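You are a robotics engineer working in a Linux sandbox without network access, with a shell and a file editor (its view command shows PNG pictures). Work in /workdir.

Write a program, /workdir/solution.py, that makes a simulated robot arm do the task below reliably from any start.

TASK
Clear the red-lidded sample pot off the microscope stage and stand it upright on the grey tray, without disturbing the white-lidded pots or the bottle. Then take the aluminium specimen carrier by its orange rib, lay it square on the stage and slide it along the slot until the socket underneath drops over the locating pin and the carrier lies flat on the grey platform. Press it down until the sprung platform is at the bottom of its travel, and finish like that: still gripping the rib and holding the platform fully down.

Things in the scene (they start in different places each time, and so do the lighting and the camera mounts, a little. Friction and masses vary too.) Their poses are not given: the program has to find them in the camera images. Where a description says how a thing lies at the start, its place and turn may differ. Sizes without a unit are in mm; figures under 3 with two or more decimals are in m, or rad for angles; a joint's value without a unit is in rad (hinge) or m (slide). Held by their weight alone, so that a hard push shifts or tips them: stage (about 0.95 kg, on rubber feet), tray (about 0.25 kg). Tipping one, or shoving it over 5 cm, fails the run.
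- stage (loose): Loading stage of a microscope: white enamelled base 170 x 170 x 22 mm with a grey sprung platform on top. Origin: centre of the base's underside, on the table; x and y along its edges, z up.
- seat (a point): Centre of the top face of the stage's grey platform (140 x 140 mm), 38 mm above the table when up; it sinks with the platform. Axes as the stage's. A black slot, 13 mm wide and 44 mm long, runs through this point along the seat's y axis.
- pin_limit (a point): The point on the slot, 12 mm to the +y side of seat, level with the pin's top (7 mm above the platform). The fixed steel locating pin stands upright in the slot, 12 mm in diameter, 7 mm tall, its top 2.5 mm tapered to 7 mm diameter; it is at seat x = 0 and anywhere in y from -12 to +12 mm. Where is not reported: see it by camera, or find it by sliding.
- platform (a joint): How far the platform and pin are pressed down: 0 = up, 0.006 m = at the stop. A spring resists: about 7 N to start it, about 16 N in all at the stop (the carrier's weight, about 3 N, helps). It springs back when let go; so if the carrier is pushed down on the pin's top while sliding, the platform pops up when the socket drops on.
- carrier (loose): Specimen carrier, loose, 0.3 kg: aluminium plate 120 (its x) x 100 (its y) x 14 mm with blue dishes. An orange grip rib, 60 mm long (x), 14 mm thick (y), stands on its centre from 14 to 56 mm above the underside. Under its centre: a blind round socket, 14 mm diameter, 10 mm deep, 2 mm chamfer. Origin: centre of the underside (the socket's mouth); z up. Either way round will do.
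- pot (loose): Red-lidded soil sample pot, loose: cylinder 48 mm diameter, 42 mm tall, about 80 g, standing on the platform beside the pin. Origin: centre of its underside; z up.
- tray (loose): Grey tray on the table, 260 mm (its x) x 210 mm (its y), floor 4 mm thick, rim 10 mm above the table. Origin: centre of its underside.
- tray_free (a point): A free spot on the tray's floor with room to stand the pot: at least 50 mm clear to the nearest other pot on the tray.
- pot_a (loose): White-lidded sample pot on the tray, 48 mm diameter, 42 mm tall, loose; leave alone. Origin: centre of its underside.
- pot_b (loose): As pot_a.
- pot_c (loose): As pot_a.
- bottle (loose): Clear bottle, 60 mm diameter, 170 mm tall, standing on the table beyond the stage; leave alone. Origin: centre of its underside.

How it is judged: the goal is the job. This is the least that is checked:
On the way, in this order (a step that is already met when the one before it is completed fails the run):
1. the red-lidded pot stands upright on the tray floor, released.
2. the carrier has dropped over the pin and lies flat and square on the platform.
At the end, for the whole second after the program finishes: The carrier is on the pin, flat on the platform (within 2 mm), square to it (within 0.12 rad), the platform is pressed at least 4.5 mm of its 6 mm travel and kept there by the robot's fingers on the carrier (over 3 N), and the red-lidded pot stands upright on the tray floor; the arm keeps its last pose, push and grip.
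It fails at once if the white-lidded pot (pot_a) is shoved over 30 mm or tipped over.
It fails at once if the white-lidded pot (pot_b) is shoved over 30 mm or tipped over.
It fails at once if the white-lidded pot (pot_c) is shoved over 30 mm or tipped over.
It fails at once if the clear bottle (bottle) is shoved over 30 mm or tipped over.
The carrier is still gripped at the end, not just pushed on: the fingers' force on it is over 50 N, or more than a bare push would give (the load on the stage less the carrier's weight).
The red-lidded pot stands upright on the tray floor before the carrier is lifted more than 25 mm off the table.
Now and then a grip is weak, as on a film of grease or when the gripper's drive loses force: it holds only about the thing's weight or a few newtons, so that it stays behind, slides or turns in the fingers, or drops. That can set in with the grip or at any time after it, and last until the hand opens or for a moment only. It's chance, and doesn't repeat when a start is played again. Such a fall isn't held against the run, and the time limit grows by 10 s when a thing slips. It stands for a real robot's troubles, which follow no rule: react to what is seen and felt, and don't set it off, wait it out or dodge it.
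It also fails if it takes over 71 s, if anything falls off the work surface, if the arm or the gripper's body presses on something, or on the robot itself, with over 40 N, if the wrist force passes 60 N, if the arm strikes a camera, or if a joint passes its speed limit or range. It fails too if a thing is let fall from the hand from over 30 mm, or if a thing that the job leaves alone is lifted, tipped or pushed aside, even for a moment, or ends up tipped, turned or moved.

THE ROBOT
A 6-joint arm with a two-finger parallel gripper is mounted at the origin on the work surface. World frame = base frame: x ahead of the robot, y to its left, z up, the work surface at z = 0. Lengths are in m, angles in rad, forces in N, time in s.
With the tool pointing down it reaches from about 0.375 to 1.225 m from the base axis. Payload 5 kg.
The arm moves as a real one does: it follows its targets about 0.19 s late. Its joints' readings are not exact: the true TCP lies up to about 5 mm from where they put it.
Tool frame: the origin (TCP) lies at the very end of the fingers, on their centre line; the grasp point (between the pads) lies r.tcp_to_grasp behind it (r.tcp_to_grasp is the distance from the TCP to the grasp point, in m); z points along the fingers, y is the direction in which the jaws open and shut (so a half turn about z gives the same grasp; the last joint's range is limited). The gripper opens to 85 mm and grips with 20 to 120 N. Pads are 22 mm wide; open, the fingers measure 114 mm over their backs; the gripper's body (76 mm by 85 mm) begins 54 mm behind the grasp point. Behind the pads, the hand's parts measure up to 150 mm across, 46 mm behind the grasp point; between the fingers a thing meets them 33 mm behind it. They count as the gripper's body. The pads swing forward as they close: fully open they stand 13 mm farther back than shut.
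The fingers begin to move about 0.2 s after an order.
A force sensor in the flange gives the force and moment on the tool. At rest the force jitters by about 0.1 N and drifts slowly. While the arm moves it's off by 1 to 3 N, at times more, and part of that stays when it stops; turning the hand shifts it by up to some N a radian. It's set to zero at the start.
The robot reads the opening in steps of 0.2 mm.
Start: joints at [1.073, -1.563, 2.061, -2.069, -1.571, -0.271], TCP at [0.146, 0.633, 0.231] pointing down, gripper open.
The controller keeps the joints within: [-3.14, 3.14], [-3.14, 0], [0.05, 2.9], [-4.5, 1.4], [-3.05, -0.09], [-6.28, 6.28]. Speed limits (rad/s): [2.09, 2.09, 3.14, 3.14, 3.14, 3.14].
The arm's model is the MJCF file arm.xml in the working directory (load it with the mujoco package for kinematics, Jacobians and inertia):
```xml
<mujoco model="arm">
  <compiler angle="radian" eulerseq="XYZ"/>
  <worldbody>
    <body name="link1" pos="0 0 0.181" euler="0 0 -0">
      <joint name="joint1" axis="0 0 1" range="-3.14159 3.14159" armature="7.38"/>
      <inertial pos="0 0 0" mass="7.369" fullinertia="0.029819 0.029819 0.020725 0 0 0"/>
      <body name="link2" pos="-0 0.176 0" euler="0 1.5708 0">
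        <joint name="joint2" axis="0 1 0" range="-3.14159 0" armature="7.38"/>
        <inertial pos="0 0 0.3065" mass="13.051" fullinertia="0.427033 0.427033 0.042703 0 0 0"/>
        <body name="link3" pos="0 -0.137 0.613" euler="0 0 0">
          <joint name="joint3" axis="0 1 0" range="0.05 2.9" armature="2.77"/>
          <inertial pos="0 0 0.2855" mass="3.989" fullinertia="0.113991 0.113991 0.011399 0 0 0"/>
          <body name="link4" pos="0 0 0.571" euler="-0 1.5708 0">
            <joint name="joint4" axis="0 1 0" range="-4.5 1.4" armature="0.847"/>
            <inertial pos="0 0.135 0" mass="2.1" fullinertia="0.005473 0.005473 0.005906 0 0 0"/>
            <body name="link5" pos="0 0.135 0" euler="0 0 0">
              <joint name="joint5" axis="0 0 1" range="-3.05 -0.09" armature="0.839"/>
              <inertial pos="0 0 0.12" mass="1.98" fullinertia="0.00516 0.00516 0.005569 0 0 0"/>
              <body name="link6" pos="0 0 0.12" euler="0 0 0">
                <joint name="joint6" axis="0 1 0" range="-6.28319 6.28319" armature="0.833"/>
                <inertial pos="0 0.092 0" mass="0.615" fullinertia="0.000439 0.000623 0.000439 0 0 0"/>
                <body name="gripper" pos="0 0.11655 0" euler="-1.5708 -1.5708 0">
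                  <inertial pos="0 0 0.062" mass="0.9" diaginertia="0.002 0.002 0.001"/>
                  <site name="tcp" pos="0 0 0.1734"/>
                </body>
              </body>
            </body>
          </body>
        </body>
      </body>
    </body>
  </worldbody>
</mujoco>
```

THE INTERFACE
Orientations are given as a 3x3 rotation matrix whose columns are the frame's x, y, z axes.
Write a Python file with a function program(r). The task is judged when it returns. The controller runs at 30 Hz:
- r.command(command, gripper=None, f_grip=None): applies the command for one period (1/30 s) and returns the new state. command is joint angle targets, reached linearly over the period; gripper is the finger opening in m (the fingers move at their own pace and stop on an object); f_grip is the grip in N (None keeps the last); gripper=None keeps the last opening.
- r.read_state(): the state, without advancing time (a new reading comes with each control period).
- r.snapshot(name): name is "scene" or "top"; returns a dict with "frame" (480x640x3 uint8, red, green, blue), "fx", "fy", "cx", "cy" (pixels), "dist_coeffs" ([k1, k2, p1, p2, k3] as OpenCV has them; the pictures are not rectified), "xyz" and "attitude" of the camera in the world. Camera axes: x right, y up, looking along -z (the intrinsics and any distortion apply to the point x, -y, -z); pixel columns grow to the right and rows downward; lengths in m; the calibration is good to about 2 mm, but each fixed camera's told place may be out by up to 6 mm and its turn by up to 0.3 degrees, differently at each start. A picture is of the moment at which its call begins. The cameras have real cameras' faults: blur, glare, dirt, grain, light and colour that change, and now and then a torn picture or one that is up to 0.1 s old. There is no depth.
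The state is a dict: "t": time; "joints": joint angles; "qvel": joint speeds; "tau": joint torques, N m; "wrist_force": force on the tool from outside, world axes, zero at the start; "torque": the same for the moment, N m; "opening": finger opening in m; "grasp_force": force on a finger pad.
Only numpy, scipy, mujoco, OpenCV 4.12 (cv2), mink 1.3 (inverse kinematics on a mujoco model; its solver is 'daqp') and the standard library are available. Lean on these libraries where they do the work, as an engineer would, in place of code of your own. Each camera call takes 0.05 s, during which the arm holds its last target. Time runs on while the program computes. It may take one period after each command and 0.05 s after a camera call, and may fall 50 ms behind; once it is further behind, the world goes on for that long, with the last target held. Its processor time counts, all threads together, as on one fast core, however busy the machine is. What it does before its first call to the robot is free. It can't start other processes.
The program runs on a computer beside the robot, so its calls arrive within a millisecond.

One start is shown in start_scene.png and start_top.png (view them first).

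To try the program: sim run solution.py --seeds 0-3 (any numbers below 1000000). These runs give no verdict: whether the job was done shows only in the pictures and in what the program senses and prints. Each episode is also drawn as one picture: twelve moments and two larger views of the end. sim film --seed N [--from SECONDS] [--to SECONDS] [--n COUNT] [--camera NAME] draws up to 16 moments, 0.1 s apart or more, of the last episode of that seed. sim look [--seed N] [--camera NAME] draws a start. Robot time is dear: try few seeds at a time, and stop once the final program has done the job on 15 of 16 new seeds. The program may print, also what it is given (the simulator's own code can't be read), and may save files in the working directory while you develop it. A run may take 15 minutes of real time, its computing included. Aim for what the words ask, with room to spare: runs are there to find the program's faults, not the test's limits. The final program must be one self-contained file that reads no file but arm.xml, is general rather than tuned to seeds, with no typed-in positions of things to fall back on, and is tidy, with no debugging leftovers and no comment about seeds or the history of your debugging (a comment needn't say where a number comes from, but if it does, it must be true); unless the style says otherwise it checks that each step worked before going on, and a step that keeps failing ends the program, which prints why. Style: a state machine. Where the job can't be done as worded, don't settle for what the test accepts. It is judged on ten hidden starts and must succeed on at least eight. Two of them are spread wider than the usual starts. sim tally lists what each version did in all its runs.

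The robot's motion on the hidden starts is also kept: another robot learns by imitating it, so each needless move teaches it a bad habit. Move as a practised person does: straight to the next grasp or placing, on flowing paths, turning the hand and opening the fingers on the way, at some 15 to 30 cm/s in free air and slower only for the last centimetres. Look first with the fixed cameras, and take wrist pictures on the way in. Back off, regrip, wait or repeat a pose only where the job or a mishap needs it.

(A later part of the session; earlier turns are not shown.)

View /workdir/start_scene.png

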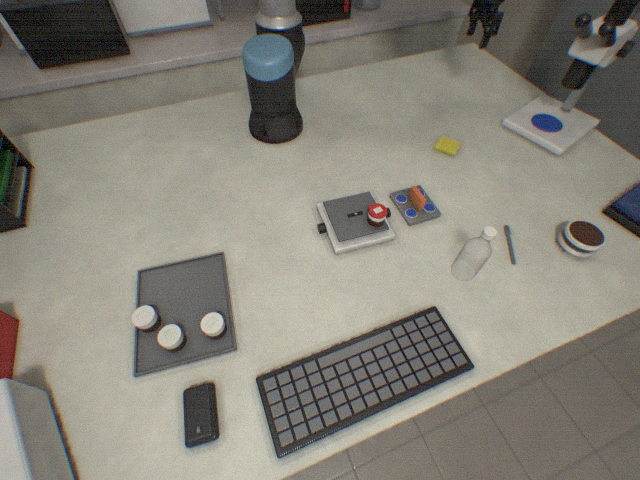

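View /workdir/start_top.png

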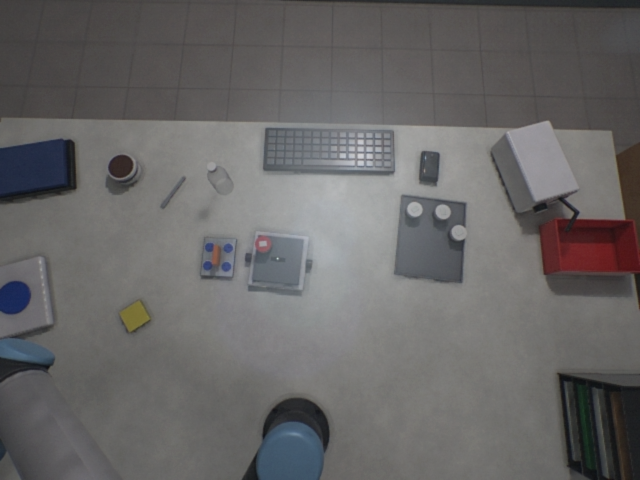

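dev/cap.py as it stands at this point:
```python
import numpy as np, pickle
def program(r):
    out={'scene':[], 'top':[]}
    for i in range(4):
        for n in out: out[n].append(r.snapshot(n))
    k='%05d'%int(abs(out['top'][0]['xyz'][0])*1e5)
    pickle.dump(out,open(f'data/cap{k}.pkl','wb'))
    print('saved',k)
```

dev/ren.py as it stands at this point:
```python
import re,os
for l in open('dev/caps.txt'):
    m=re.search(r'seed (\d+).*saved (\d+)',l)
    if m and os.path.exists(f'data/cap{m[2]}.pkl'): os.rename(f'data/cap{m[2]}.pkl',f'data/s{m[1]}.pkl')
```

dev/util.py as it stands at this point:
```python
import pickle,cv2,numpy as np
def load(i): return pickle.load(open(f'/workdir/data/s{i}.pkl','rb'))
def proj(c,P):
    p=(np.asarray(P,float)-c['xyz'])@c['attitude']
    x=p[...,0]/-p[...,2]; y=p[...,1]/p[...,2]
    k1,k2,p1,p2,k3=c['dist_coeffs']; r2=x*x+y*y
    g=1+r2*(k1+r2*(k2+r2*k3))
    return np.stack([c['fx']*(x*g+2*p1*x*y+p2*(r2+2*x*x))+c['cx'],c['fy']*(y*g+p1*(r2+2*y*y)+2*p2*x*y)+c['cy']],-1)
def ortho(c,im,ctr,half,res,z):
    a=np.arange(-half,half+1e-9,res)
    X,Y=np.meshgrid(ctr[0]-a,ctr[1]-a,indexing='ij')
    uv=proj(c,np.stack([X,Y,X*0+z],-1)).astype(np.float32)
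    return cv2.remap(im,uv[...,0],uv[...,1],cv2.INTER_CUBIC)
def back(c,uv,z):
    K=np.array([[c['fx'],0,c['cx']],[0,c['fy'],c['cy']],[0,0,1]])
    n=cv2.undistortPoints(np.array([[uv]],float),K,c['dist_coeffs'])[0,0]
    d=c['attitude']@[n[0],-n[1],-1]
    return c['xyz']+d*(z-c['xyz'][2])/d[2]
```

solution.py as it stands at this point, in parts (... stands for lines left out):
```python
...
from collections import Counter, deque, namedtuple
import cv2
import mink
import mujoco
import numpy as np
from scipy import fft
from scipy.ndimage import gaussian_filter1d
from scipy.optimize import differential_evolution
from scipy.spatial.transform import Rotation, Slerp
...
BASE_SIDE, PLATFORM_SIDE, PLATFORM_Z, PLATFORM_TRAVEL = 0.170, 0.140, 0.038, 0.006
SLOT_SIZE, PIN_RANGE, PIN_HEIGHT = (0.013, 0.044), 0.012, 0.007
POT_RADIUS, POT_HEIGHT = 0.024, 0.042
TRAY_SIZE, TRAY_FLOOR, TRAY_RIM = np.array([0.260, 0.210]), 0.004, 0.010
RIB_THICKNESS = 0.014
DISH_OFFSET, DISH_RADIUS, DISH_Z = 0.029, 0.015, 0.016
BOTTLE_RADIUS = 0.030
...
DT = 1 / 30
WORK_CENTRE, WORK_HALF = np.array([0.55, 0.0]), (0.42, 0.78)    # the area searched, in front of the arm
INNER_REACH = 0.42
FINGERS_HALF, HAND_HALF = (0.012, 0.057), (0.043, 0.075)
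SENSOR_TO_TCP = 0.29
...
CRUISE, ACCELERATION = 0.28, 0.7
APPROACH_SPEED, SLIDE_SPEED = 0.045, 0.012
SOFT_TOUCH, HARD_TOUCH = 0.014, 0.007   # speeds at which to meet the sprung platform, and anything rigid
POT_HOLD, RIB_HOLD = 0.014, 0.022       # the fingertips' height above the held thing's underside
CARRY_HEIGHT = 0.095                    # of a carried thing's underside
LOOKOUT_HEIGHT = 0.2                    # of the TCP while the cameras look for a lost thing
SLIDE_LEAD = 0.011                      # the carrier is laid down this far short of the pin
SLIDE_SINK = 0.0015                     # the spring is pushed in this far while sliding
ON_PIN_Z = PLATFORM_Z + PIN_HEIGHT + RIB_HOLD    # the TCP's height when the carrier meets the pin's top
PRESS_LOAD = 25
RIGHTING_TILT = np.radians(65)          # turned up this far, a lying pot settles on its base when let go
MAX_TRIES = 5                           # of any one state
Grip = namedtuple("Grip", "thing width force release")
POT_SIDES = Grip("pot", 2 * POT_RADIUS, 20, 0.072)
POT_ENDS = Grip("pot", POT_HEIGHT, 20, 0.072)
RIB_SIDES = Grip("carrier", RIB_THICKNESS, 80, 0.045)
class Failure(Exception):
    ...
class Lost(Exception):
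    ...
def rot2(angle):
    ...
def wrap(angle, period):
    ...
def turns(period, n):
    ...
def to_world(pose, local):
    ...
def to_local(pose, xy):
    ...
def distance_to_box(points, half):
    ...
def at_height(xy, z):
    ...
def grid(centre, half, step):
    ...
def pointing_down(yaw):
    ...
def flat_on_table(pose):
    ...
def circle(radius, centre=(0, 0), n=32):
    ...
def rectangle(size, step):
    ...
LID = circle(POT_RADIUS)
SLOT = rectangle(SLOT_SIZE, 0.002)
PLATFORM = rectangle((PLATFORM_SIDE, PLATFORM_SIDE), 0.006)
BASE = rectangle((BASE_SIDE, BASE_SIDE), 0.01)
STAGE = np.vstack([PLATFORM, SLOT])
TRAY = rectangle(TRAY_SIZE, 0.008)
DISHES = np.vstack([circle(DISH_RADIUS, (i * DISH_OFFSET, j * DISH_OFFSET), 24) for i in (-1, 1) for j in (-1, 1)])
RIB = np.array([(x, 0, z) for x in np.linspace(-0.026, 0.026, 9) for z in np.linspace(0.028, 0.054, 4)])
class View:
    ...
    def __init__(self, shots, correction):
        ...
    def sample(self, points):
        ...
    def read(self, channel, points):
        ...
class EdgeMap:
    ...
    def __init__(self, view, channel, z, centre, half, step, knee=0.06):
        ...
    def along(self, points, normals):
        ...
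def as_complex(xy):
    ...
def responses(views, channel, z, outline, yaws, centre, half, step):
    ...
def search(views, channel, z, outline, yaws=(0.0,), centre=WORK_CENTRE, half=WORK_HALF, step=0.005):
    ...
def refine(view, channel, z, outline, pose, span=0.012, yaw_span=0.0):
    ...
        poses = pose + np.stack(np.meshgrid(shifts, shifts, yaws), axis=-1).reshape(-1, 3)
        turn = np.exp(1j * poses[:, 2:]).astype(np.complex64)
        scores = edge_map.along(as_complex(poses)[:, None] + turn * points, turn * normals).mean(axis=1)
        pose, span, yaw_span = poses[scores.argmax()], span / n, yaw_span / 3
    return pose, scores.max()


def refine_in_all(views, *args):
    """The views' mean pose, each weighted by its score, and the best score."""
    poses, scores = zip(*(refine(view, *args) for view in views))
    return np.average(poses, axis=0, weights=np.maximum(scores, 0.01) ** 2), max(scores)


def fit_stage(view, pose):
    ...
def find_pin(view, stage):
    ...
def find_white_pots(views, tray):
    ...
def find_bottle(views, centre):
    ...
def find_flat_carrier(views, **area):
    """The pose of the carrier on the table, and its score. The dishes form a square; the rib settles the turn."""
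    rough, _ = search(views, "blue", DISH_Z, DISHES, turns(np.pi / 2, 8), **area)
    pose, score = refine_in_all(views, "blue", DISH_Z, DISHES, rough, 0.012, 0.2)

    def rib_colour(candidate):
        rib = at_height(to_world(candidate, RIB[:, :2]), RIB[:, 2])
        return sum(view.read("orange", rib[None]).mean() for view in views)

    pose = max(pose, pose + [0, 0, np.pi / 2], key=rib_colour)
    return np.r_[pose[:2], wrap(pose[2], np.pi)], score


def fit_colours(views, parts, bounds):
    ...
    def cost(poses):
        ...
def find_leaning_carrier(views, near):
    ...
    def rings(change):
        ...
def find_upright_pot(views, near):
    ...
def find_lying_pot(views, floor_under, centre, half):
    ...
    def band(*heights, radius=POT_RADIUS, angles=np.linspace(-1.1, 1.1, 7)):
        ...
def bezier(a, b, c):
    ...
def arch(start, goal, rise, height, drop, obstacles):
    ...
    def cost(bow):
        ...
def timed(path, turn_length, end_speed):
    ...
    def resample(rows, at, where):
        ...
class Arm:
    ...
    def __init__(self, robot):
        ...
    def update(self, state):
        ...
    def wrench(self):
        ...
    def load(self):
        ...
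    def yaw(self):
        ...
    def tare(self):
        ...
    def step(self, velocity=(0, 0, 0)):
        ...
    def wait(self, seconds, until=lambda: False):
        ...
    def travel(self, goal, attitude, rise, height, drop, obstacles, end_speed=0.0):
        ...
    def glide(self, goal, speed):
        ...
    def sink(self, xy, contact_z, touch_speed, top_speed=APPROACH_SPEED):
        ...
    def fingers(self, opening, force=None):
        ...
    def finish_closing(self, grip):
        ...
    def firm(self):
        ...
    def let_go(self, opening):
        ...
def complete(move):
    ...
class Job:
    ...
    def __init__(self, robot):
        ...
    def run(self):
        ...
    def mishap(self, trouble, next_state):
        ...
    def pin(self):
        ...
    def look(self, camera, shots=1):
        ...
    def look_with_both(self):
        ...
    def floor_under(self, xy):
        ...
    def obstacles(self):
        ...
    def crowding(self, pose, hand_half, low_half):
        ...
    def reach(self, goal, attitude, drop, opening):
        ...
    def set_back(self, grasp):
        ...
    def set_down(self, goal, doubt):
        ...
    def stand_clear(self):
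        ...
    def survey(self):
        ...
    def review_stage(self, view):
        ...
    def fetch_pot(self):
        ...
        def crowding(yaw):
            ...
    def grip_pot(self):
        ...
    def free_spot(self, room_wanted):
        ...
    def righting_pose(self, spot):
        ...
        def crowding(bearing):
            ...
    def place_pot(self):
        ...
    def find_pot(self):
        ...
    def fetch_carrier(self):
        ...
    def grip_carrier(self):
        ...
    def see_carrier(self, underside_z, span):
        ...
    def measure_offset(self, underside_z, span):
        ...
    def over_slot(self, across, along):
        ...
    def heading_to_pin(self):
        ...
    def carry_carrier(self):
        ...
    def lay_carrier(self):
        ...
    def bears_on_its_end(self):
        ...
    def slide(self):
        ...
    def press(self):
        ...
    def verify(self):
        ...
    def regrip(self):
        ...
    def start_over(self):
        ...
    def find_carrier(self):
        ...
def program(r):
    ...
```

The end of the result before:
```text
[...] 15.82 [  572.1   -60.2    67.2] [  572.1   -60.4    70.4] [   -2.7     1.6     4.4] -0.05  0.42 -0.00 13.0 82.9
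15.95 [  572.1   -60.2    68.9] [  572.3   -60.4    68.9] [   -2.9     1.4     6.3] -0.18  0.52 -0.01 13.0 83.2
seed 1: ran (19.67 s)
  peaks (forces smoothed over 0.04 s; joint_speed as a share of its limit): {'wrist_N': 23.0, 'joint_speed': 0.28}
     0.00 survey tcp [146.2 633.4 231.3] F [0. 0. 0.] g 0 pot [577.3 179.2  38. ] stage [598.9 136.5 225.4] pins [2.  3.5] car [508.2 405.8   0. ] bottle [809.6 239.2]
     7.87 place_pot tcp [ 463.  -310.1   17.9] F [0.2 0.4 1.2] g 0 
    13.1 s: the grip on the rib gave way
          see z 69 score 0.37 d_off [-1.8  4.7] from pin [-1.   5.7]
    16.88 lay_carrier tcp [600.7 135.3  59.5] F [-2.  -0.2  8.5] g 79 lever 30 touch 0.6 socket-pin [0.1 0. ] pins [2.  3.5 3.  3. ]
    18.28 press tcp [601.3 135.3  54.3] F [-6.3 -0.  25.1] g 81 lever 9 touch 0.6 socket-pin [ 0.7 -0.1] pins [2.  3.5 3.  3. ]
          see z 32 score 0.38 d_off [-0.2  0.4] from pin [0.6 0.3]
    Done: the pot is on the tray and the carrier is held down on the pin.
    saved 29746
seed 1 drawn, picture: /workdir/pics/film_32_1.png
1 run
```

```bash
cd /workdir; sed -i 's/range(4)/range(3)/' dev/cap.py; sim run dev/cap.py --seeds 12-47 | grep -E "^seed [0-9]+:|saved" | paste - - > dev/caps.txt; python dev/ren.py; cat > dev/t5.py <<'E'
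import sys,time,os; sys.path.insert(0,'/workdir'); sys.path.insert(0,'/workdir/dev')
import solution as S, numpy as np, cv2
from util import load,proj
np.set_printoptions(precision=0,suppress=True,linewidth=220)
class R:
    def __init__(s,d): s.d=d; s.n={'top':0,'scene':0}
    def read_state(s): return dict(t=0,joints=np.array([1.073,-1.563,2.061,-2.069,-1.571,-0.271]),wrist_force=np.zeros(3),torque=np.zeros(3))
    def snapshot(s,n): s.n[n]+=1; return s.d[n][(s.n[n]-1)%3]
sc=[]
for nm in ('fit_stage','refine_in_all'):
    def w(f):
        def g(*a,**k): o=f(*a,**k); sc.append(o[1]); return o
        return g
    setattr(S,nm,w(getattr(S,nm)))
tiles=[]
for i in range(int(sys.argv[1]),int(sys.argv[2])):
    d=load(i); j=S.Job(R(d)); sc.clear(); nxt=j.survey(); V=j.look_with_both()
    st=[S.fit_stage(v,j.stage)[0] for v in V]
    lid=[S.refine(v,'red',.08,S.LID,j.pot,.01)[1] for v in V]
    spot=j.free_spot(.115)
    print(i,nxt.__name__,'sc',np.array(lid+sc[:4])*100,'stage',j.stage*1e3,'d',(st[1]-st[0])*1e3,'pins',np.array(j.pin_sightings)*1e3,'car',j.carrier_home*1e3,'bot-pot %.0f'%(np.linalg.norm(j.bottle-j.pot[:2])*1e3),'room %.0f'%(np.linalg.norm(j.white_pots-spot,axis=1).min()*1e3))
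    c=dict(d['top'][0]); c['xyz']=V[0].xyz; im=cv2.resize(np.clip(V[0].rgb/V[0].white*160,0,255).astype(np.uint8),None,fx=1.3,fy=1.3)
    def dr(o,p,z,col):
        for u in proj(c,S.at_height(S.to_world(p,o[:,:2]),z)): cv2.circle(im,tuple(np.round((u+.5)*1.3-.5).astype(int)),0,col,-1)
    dr(S.STAGE,j.stage,.038,(0,255,0));dr(S.TRAY,j.tray,.01,(0,255,0));dr(S.RIB,j.carrier_home,.056,(0,255,0));dr(S.DISHES,j.carrier_home,.016,(255,255,0))
    dr(S.circle(.03,n=60),np.r_[j.bottle,0],0,(255,0,0));dr(S.circle(.024,n=60),np.r_[spot,0],0,(0,255,255))
    for p in j.white_pots: dr(S.circle(.024,n=60),np.r_[p,0],.046,(255,0,255))
    tiles.append(im[170:480,170:660])
tiles+=[tiles[0]*0]*(-len(tiles)%4)
cv2.imwrite(f'/workdir/pics/{sys.argv[3]}.png',np.vstack([np.hstack(tiles[k:k+4]) for k in range(0,len(tiles),4)])[...,::-1])
E
python dev/t5.py 12 32 a; python dev/t5.py 32 48 b
```

View /workdir/pics/a.png

View /workdir/pics/b.png

```text
12 fetch_pot sc [65. 69. 50. 39. 48. 64.] stage [ 482.    1. -159.] d [-4.  1.  7.] pins [6. 7.] car [ 577.  377. -429.] bot-pot 307 room 157
13 fetch_pot sc [57. 72. 41. 45. 49. 63.] stage [ 532.   66. -122.] d [-4. -0.  1.] pins [10. 12.] car [ 628.  313. -519.] bot-pot 263 room 148
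14 fetch_pot sc [63. 76. 47. 51. 51. 62.] stage [564. -91. 186.] d [-3.  0.  3.] pins [-2. -2.] car [408. 393. 385.] bot-pot 312 room 135
15 fetch_pot sc [61. 76. 47. 46. 56. 68.] stage [ 587.   16. -229.] d [-3. -2.  4.] pins [-5. -2.] car [507. 408. 429.] bot-pot 229 room 115
16 fetch_pot sc [65. 69. 46. 38. 53. 59.] stage [566.  81. -70.] d [-3. -0. 21.] pins [-12. -12.] car [ 438.  271. -121.] bot-pot 195 room 115
17 fetch_pot sc [66. 61. 49. 42. 48. 66.] stage [581.  78. -56.] d [-2. -1.  4.] pins [6. 8.] car [ 455.  371. -261.] bot-pot 239 room 116
18 fetch_pot sc [64. 66. 46. 40. 56. 62.] stage [ 513.   10. -197.] d [ -1.  -0. -28.] pins [-2. -1.] car [544. 396. 595.] bot-pot 7 room 115
19 fetch_pot sc [57. 73. 44. 45. 53. 61.] stage [ 599.   56. -209.] d [-3.  4. 12.] pins [-9. -5.] car [ 522.  251. -443.] bot-pot 224 room 120
20 fetch_pot sc [65. 70. 45. 44. 57. 65.] stage [489. -91.  12.] d [-1.  2. -2.] pins [3. 1.] car [436. 272.  92.] bot-pot 373 room 118
21 fetch_pot sc [57. 62. 43. 34. 55. 65.] stage [ 599.  -18. -202.] d [ -6. -11.   9.] pins [ 12. -12.] car [468. 319. 572.] bot-pot 232 room 117
22 fetch_pot sc [54. 65. 43. 38. 50. 65.] stage [647.  99.  85.] d [-4. -4. 17.] pins [-10.  -7.] car [565. 417.  -4.] bot-pot 166 room 116
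23 fetch_pot sc [59. 76. 44. 50. 50. 62.] stage [ 528.   12. -197.] d [-7.  1.  8.] pins [5. 5.] car [ 426.  362. -362.] bot-pot 323 room 115
24 fetch_pot sc [68. 73. 44. 45. 52. 63.] stage [440. -77.   0.] d [-3.  1.  0.] pins [8. 7.] car [547. 255. 366.] bot-pot 439 room 149
25 fetch_pot sc [62. 76. 45. 43. 50. 58.] stage [624. -28. -59.] d [ -5.  -0. -17.] pins [-11. -10.] car [ 366.  259. -351.] bot-pot 269 room 115
26 fetch_pot sc [69. 71. 47. 45. 59. 65.] stage [549.  18. 115.] d [ -1.  -0. -21.] pins [0. 0.] car [550. 288. 426.] bot-pot 252 room 120
27 fetch_pot sc [68. 76. 47. 41. 56. 59.] stage [610. 108. -86.] d [ -4.  -1. -18.] pins [-7. -5.] car [515. 391. 575.] bot-pot 125 room 118
28 fetch_pot sc [62. 77. 47. 46. 57. 58.] stage [ 609.   74. -227.] d [ -5.   1. -12.] pins [-2.  0.] car [609. 384. 550.] bot-pot 210 room 119
29 fetch_pot sc [67. 69. 49. 42. 45. 66.] stage [ 506.  -48. -118.] d [ -5.   1. -20.] pins [ -8. -10.] car [454. 230. 481.] bot-pot 300 room 117
30 fetch_pot sc [65. 72. 44. 43. 55. 64.] stage [502.  -0.  41.] d [-4.  1.  6.] pins [-7. -4.] car [407. 268. 106.] bot-pot 326 room 116
31 fetch_pot sc [66. 74. 47. 44. 55. 65.] stage [481. -31. -14.] d [-2.  1. -3.] pins [10. 10.] car [444. 338. 164.] bot-pot 376 room 118
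32 fetch_pot sc [58. 65. 40. 45. 32. 63.] stage [638.  35. -82.] d [ -3.  -1. -19.] pins [9. 9.] car [415. 370. 102.] bot-pot 173 room 116
33 fetch_pot sc [68. 47. 48. 10. 55. 63.] stage [ 611.   18. -162.] d [  2.  -4. -98.] pins [-6. 11.] car [ 454.  214. -226.] bot-pot 232 room 119
34 fetch_pot sc [63. 76. 50. 47. 51. 62.] stage [467.  92.  76.] d [-5.  0.  6.] pins [-2. -0.] car [479. 339. 110.] bot-pot 335 room 119
35 fetch_pot sc [67. 67. 47. 46. 60. 67.] stage [459.  25. 219.] d [-2. -0. -6.] pins [8. 7.] car [631. 210. 302.] bot-pot 395 room 142
36 fetch_pot sc [60. 75. 46. 48. 55. 63.] stage [522.  28. -48.] d [-4.  0.  6.] pins [-6. -6.] car [539. 334. 319.] bot-pot 205 room 152
37 fetch_pot sc [58. 77. 43. 48. 43. 62.] stage [519. -52. 101.] d [ -3.   0. -22.] pins [-5. -6.] car [ 532.  392. -117.] bot-pot 290 room 117
38 fetch_pot sc [64. 70. 51. 43. 52. 65.] stage [488. -73.  61.] d [-3.  0. 14.] pins [-4. -2.] car [550. 389. 165.] bot-pot 339 room 118
39 fetch_pot sc [55. 76. 29. 45. 52. 66.] stage [508.  80. -94.] d [-5.  2. -6.] pins [ 8. 10.] car [553. 321. -46.] bot-pot 273 room 120
40 fetch_pot sc [65. 61. 44. 41. 44. 62.] stage [ 566.   15. -211.] d [-1.  0. 14.] pins [6. 5.] car [513. 301. -21.] bot-pot 258 room 120
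41 fetch_pot sc [60. 76. 40. 50. 52. 64.] stage [532. 156. 167.] d [ -3.  -0. -12.] pins [-7. -6.] car [ 565.  394. -362.] bot-pot 208 room 117
42 fetch_pot sc [64. 76. 45. 46. 58. 55.] stage [ 508. -100.  114.] d [-4. -1.  7.] pins [-12. -10.] car [512. 306. 259.] bot-pot 382 room 119
43 fetch_pot sc [69. 47. 49. 23. 52. 63.] stage [549.   6. 139.] d [ -1. -10. -64.] pins [-0.  7.] car [ 555.  290. -476.] bot-pot 219 room 116
44 fetch_pot sc [59. 67. 41. 45. 41. 59.] stage [577. -15. 237.] d [-4.  1. -4.] pins [8. 6.] car [577. 272. -10.] bot-pot 306 room 116
45 fetch_pot sc [66. 55. 43. 40. 55. 55.] stage [545.  -4. 169.] d [-3.  1. 17.] pins [-0. -2.] car [449. 270. 294.] bot-pot 361 room 117
46 fetch_pot sc [70. 61. 53. 42. 57. 62.] stage [ 511. -109.   72.] d [ -2.   1. -14.] pins [0. 0.] car [417. 365. 429.] bot-pot 262 room 117
47 fetch_pot sc [53. 73. 42. 47. 48. 59.] stage [ 574.  103. -186.] d [ -3.  -2. -99.] pins [-1.  2.] car [452. 334. -99.] bot-pot 236 room 117
```

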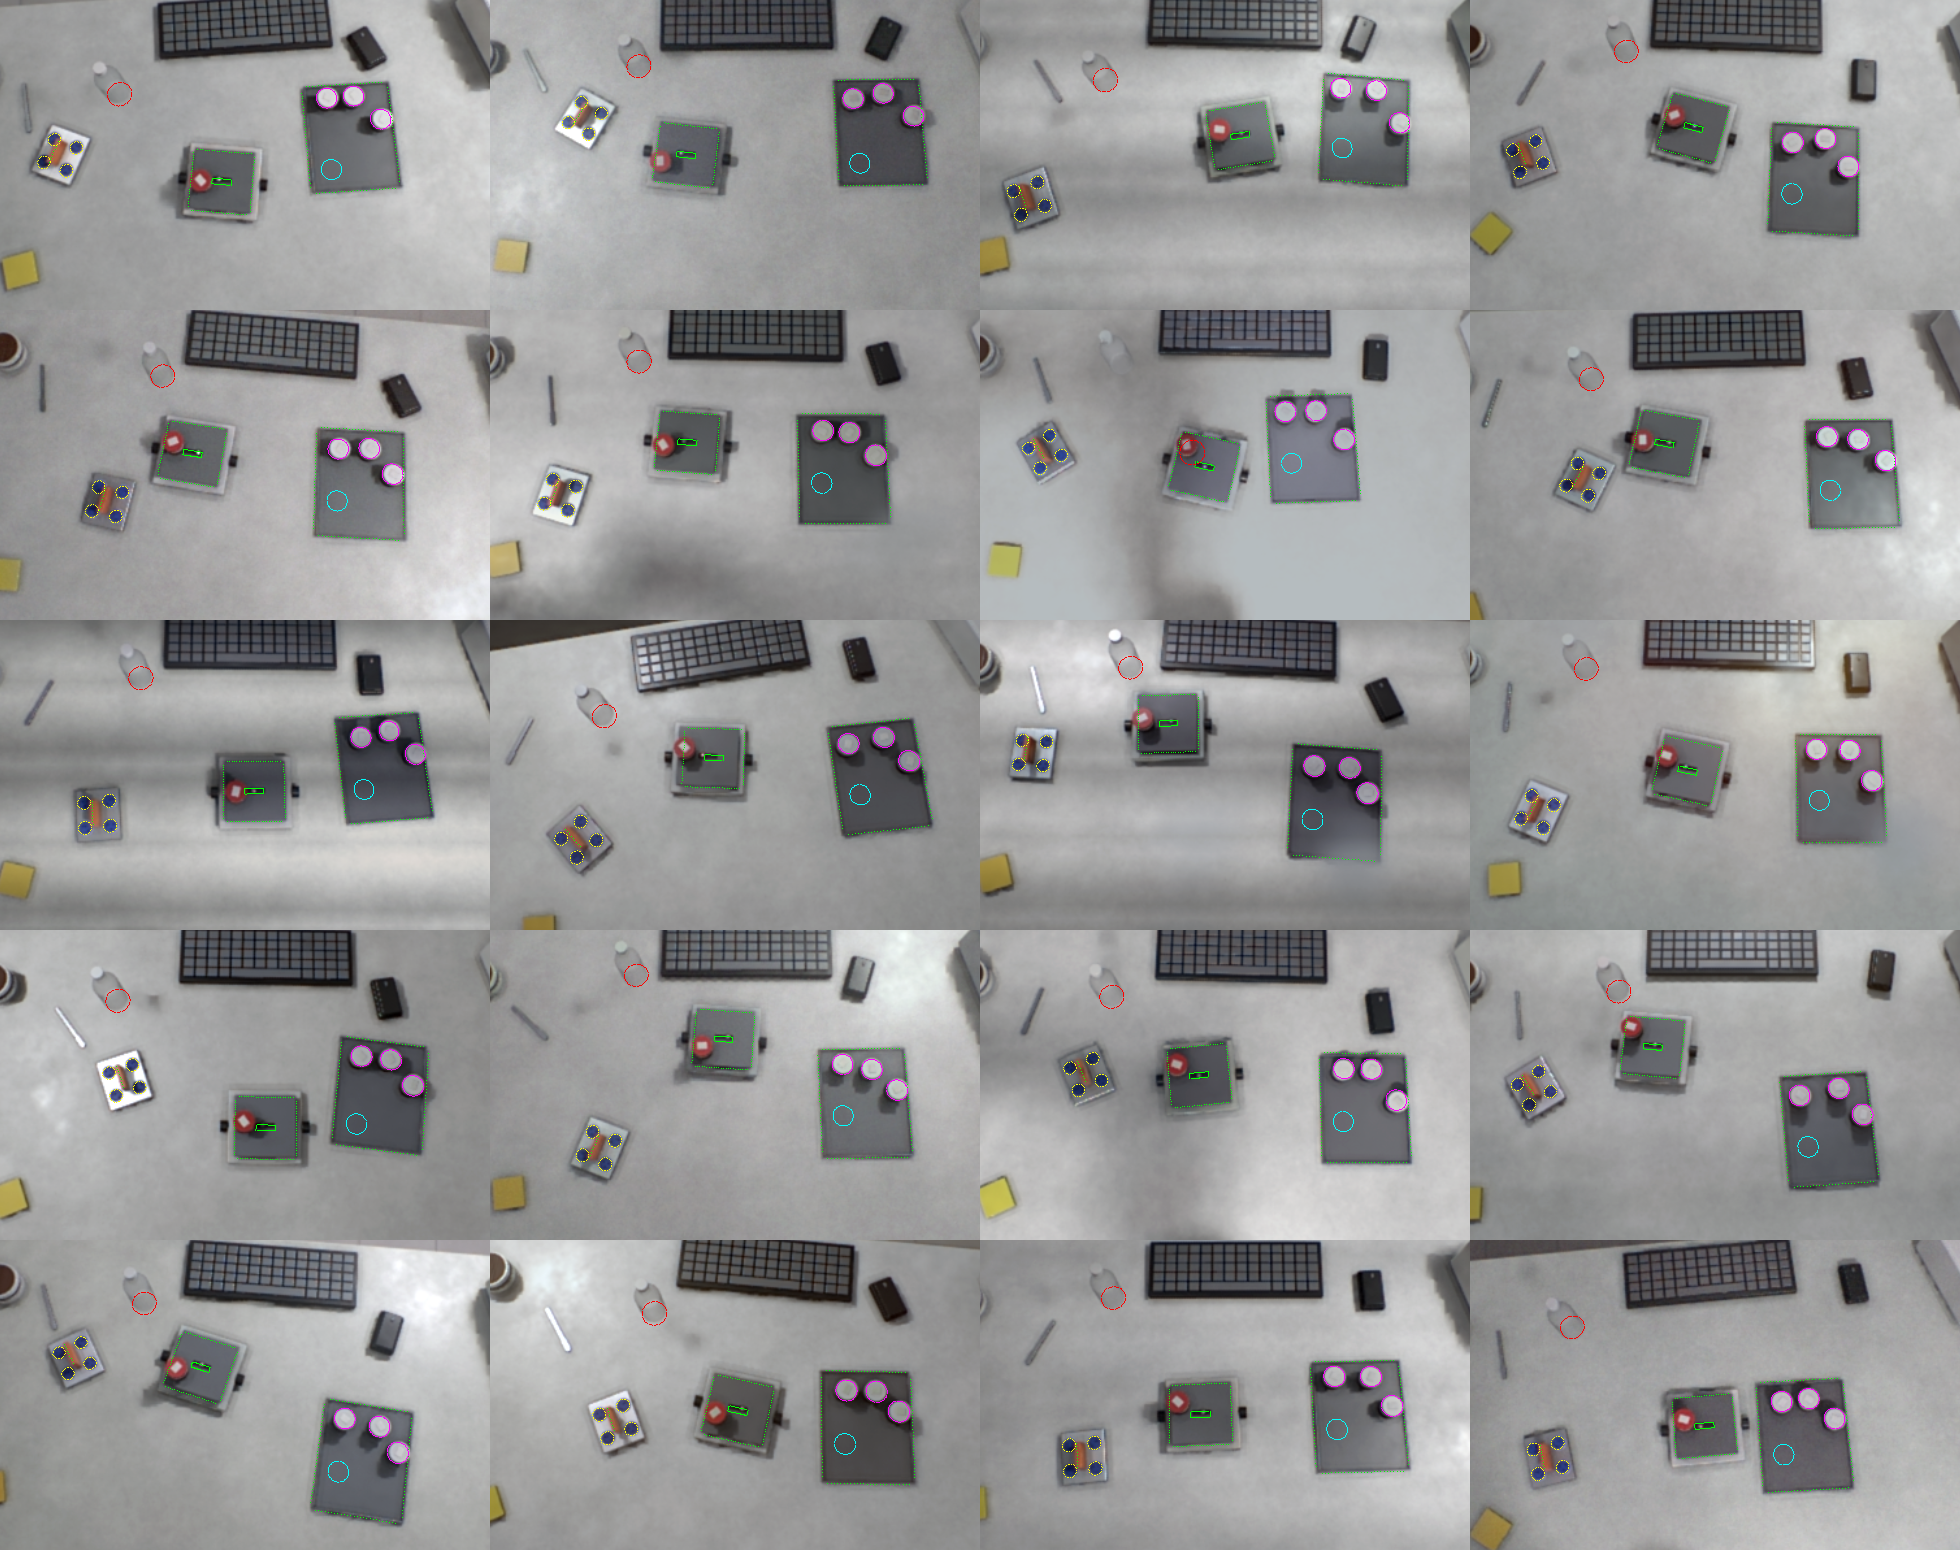

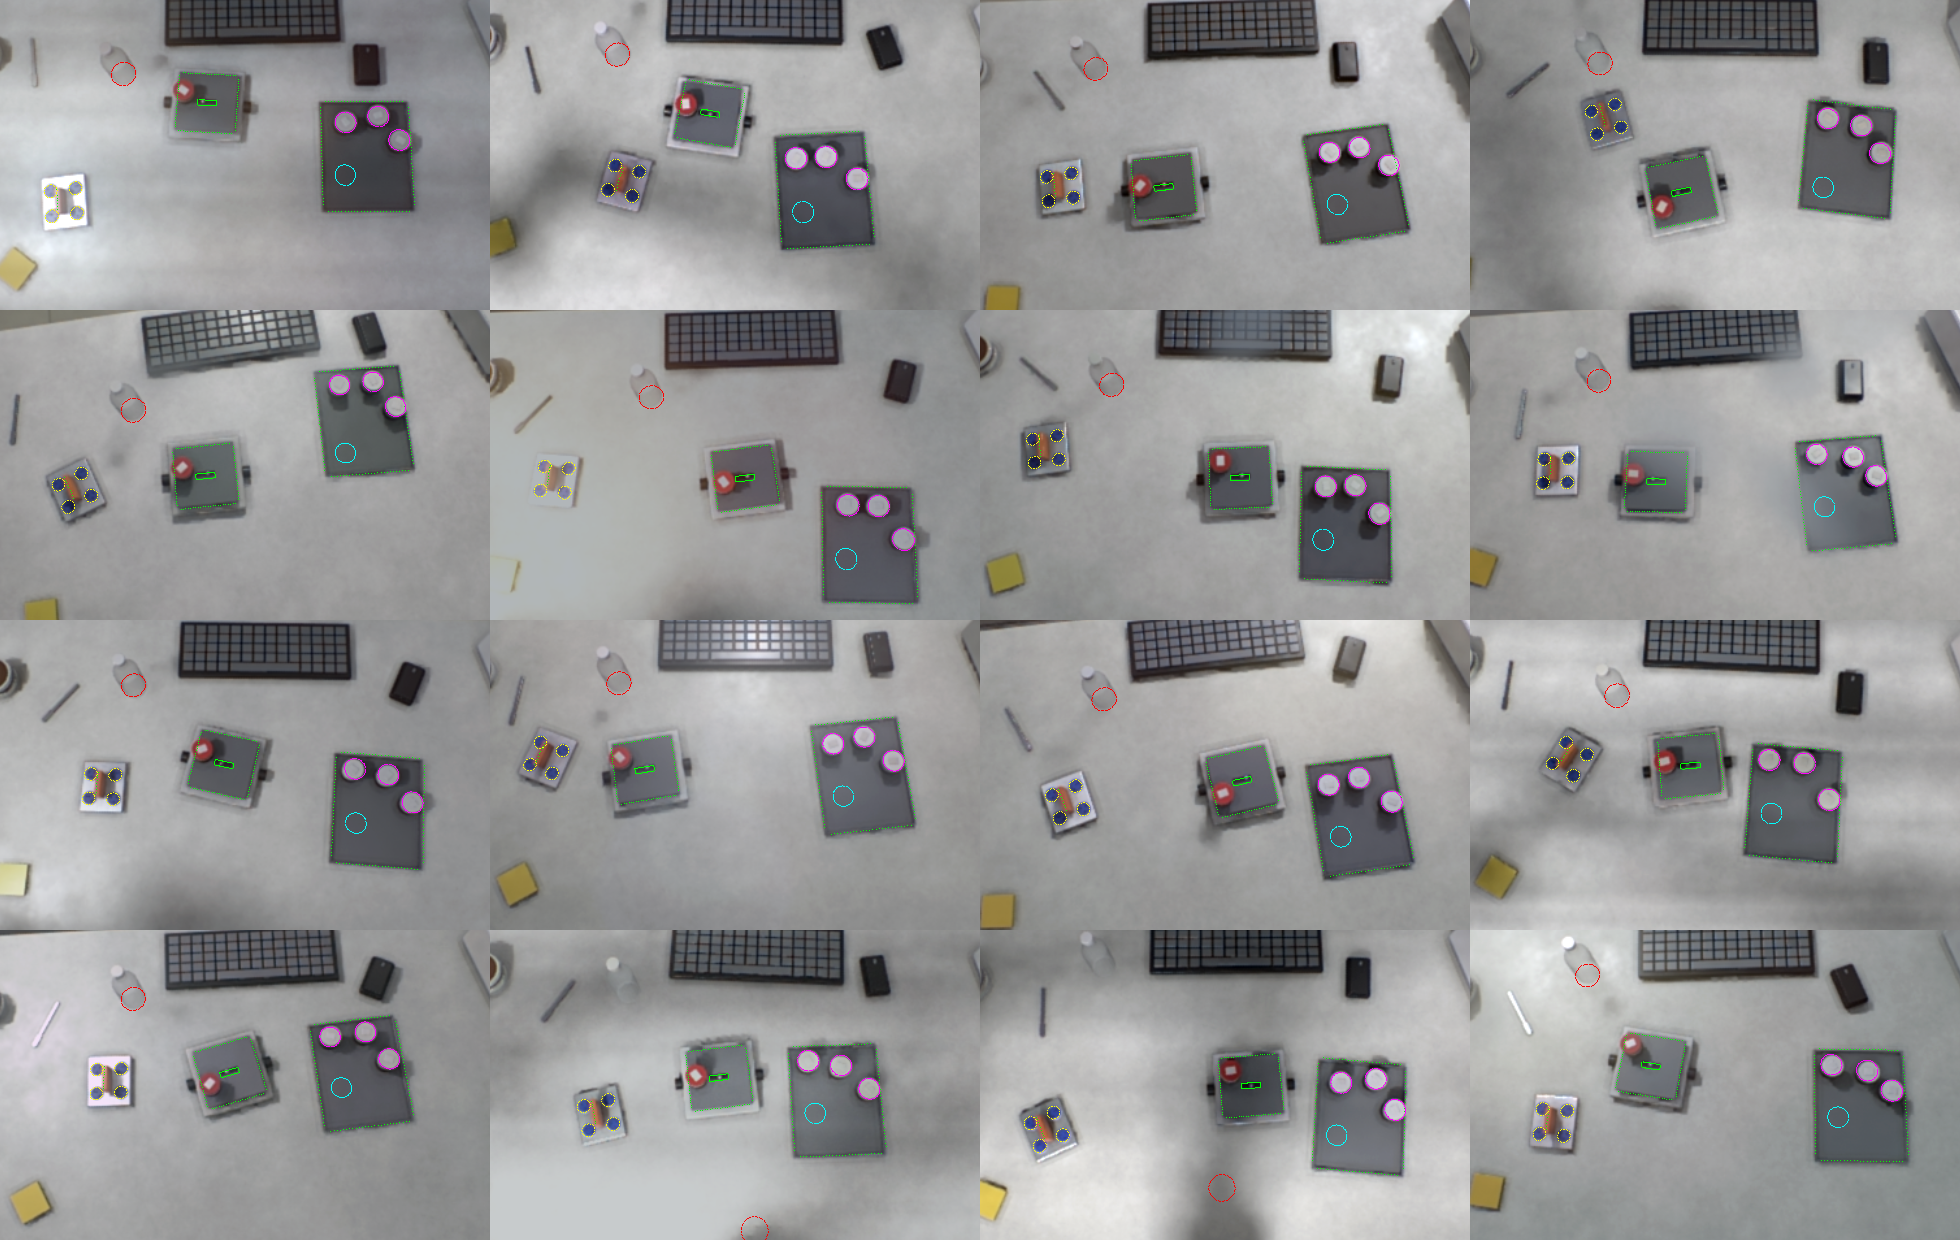

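```bash
cd /workdir; cat > dev/t6.py <<'E'
exec(open('/workdir/dev/t5.py').read().split('sc=[]')[0])
tiles=[]
for i in map(int,sys.argv[1:]):
    d=load(i); j=S.Job(R(d)); j.survey(); V=j.look_with_both()
    for v in V:
        s=S.fit_stage(v,j.stage)[0] if v is V[0] else j.stage
        g=S.grid(j.stage,.12,.00075)[::-1,::-1]
        im=np.clip(v.sample(S.at_height(g,.038))/v.white*160,0,255).astype(np.uint8)
        for p in S.to_world(s,S.STAGE[:,:2]):
            u=np.round((g[0,0]-p)/.00075).astype(int); im[u[0]:u[0]+1,u[1]:u[1]+2]=(0,255,0)
        tiles.append(im)
tiles+=[tiles[0]*0]*(-len(tiles)%6)
cv2.imwrite('/workdir/pics/a.png',np.vstack([np.hstack(tiles[k:k+6]) for k in range(0,len(tiles),6)])[...,::-1])
E
python dev/t6.py 21 33 43 47 23 39 19 22 45; python - <<'E'
import sys; sys.path.insert(0,'/workdir/dev')
from util import *
cv2.imwrite('/workdir/pics/b.png',np.hstack([load(i)['scene'][0]['frame'] for i in (18,45,46)])[...,::-1])
E
```

View /workdir/pics/a.png

View /workdir/pics/b.png

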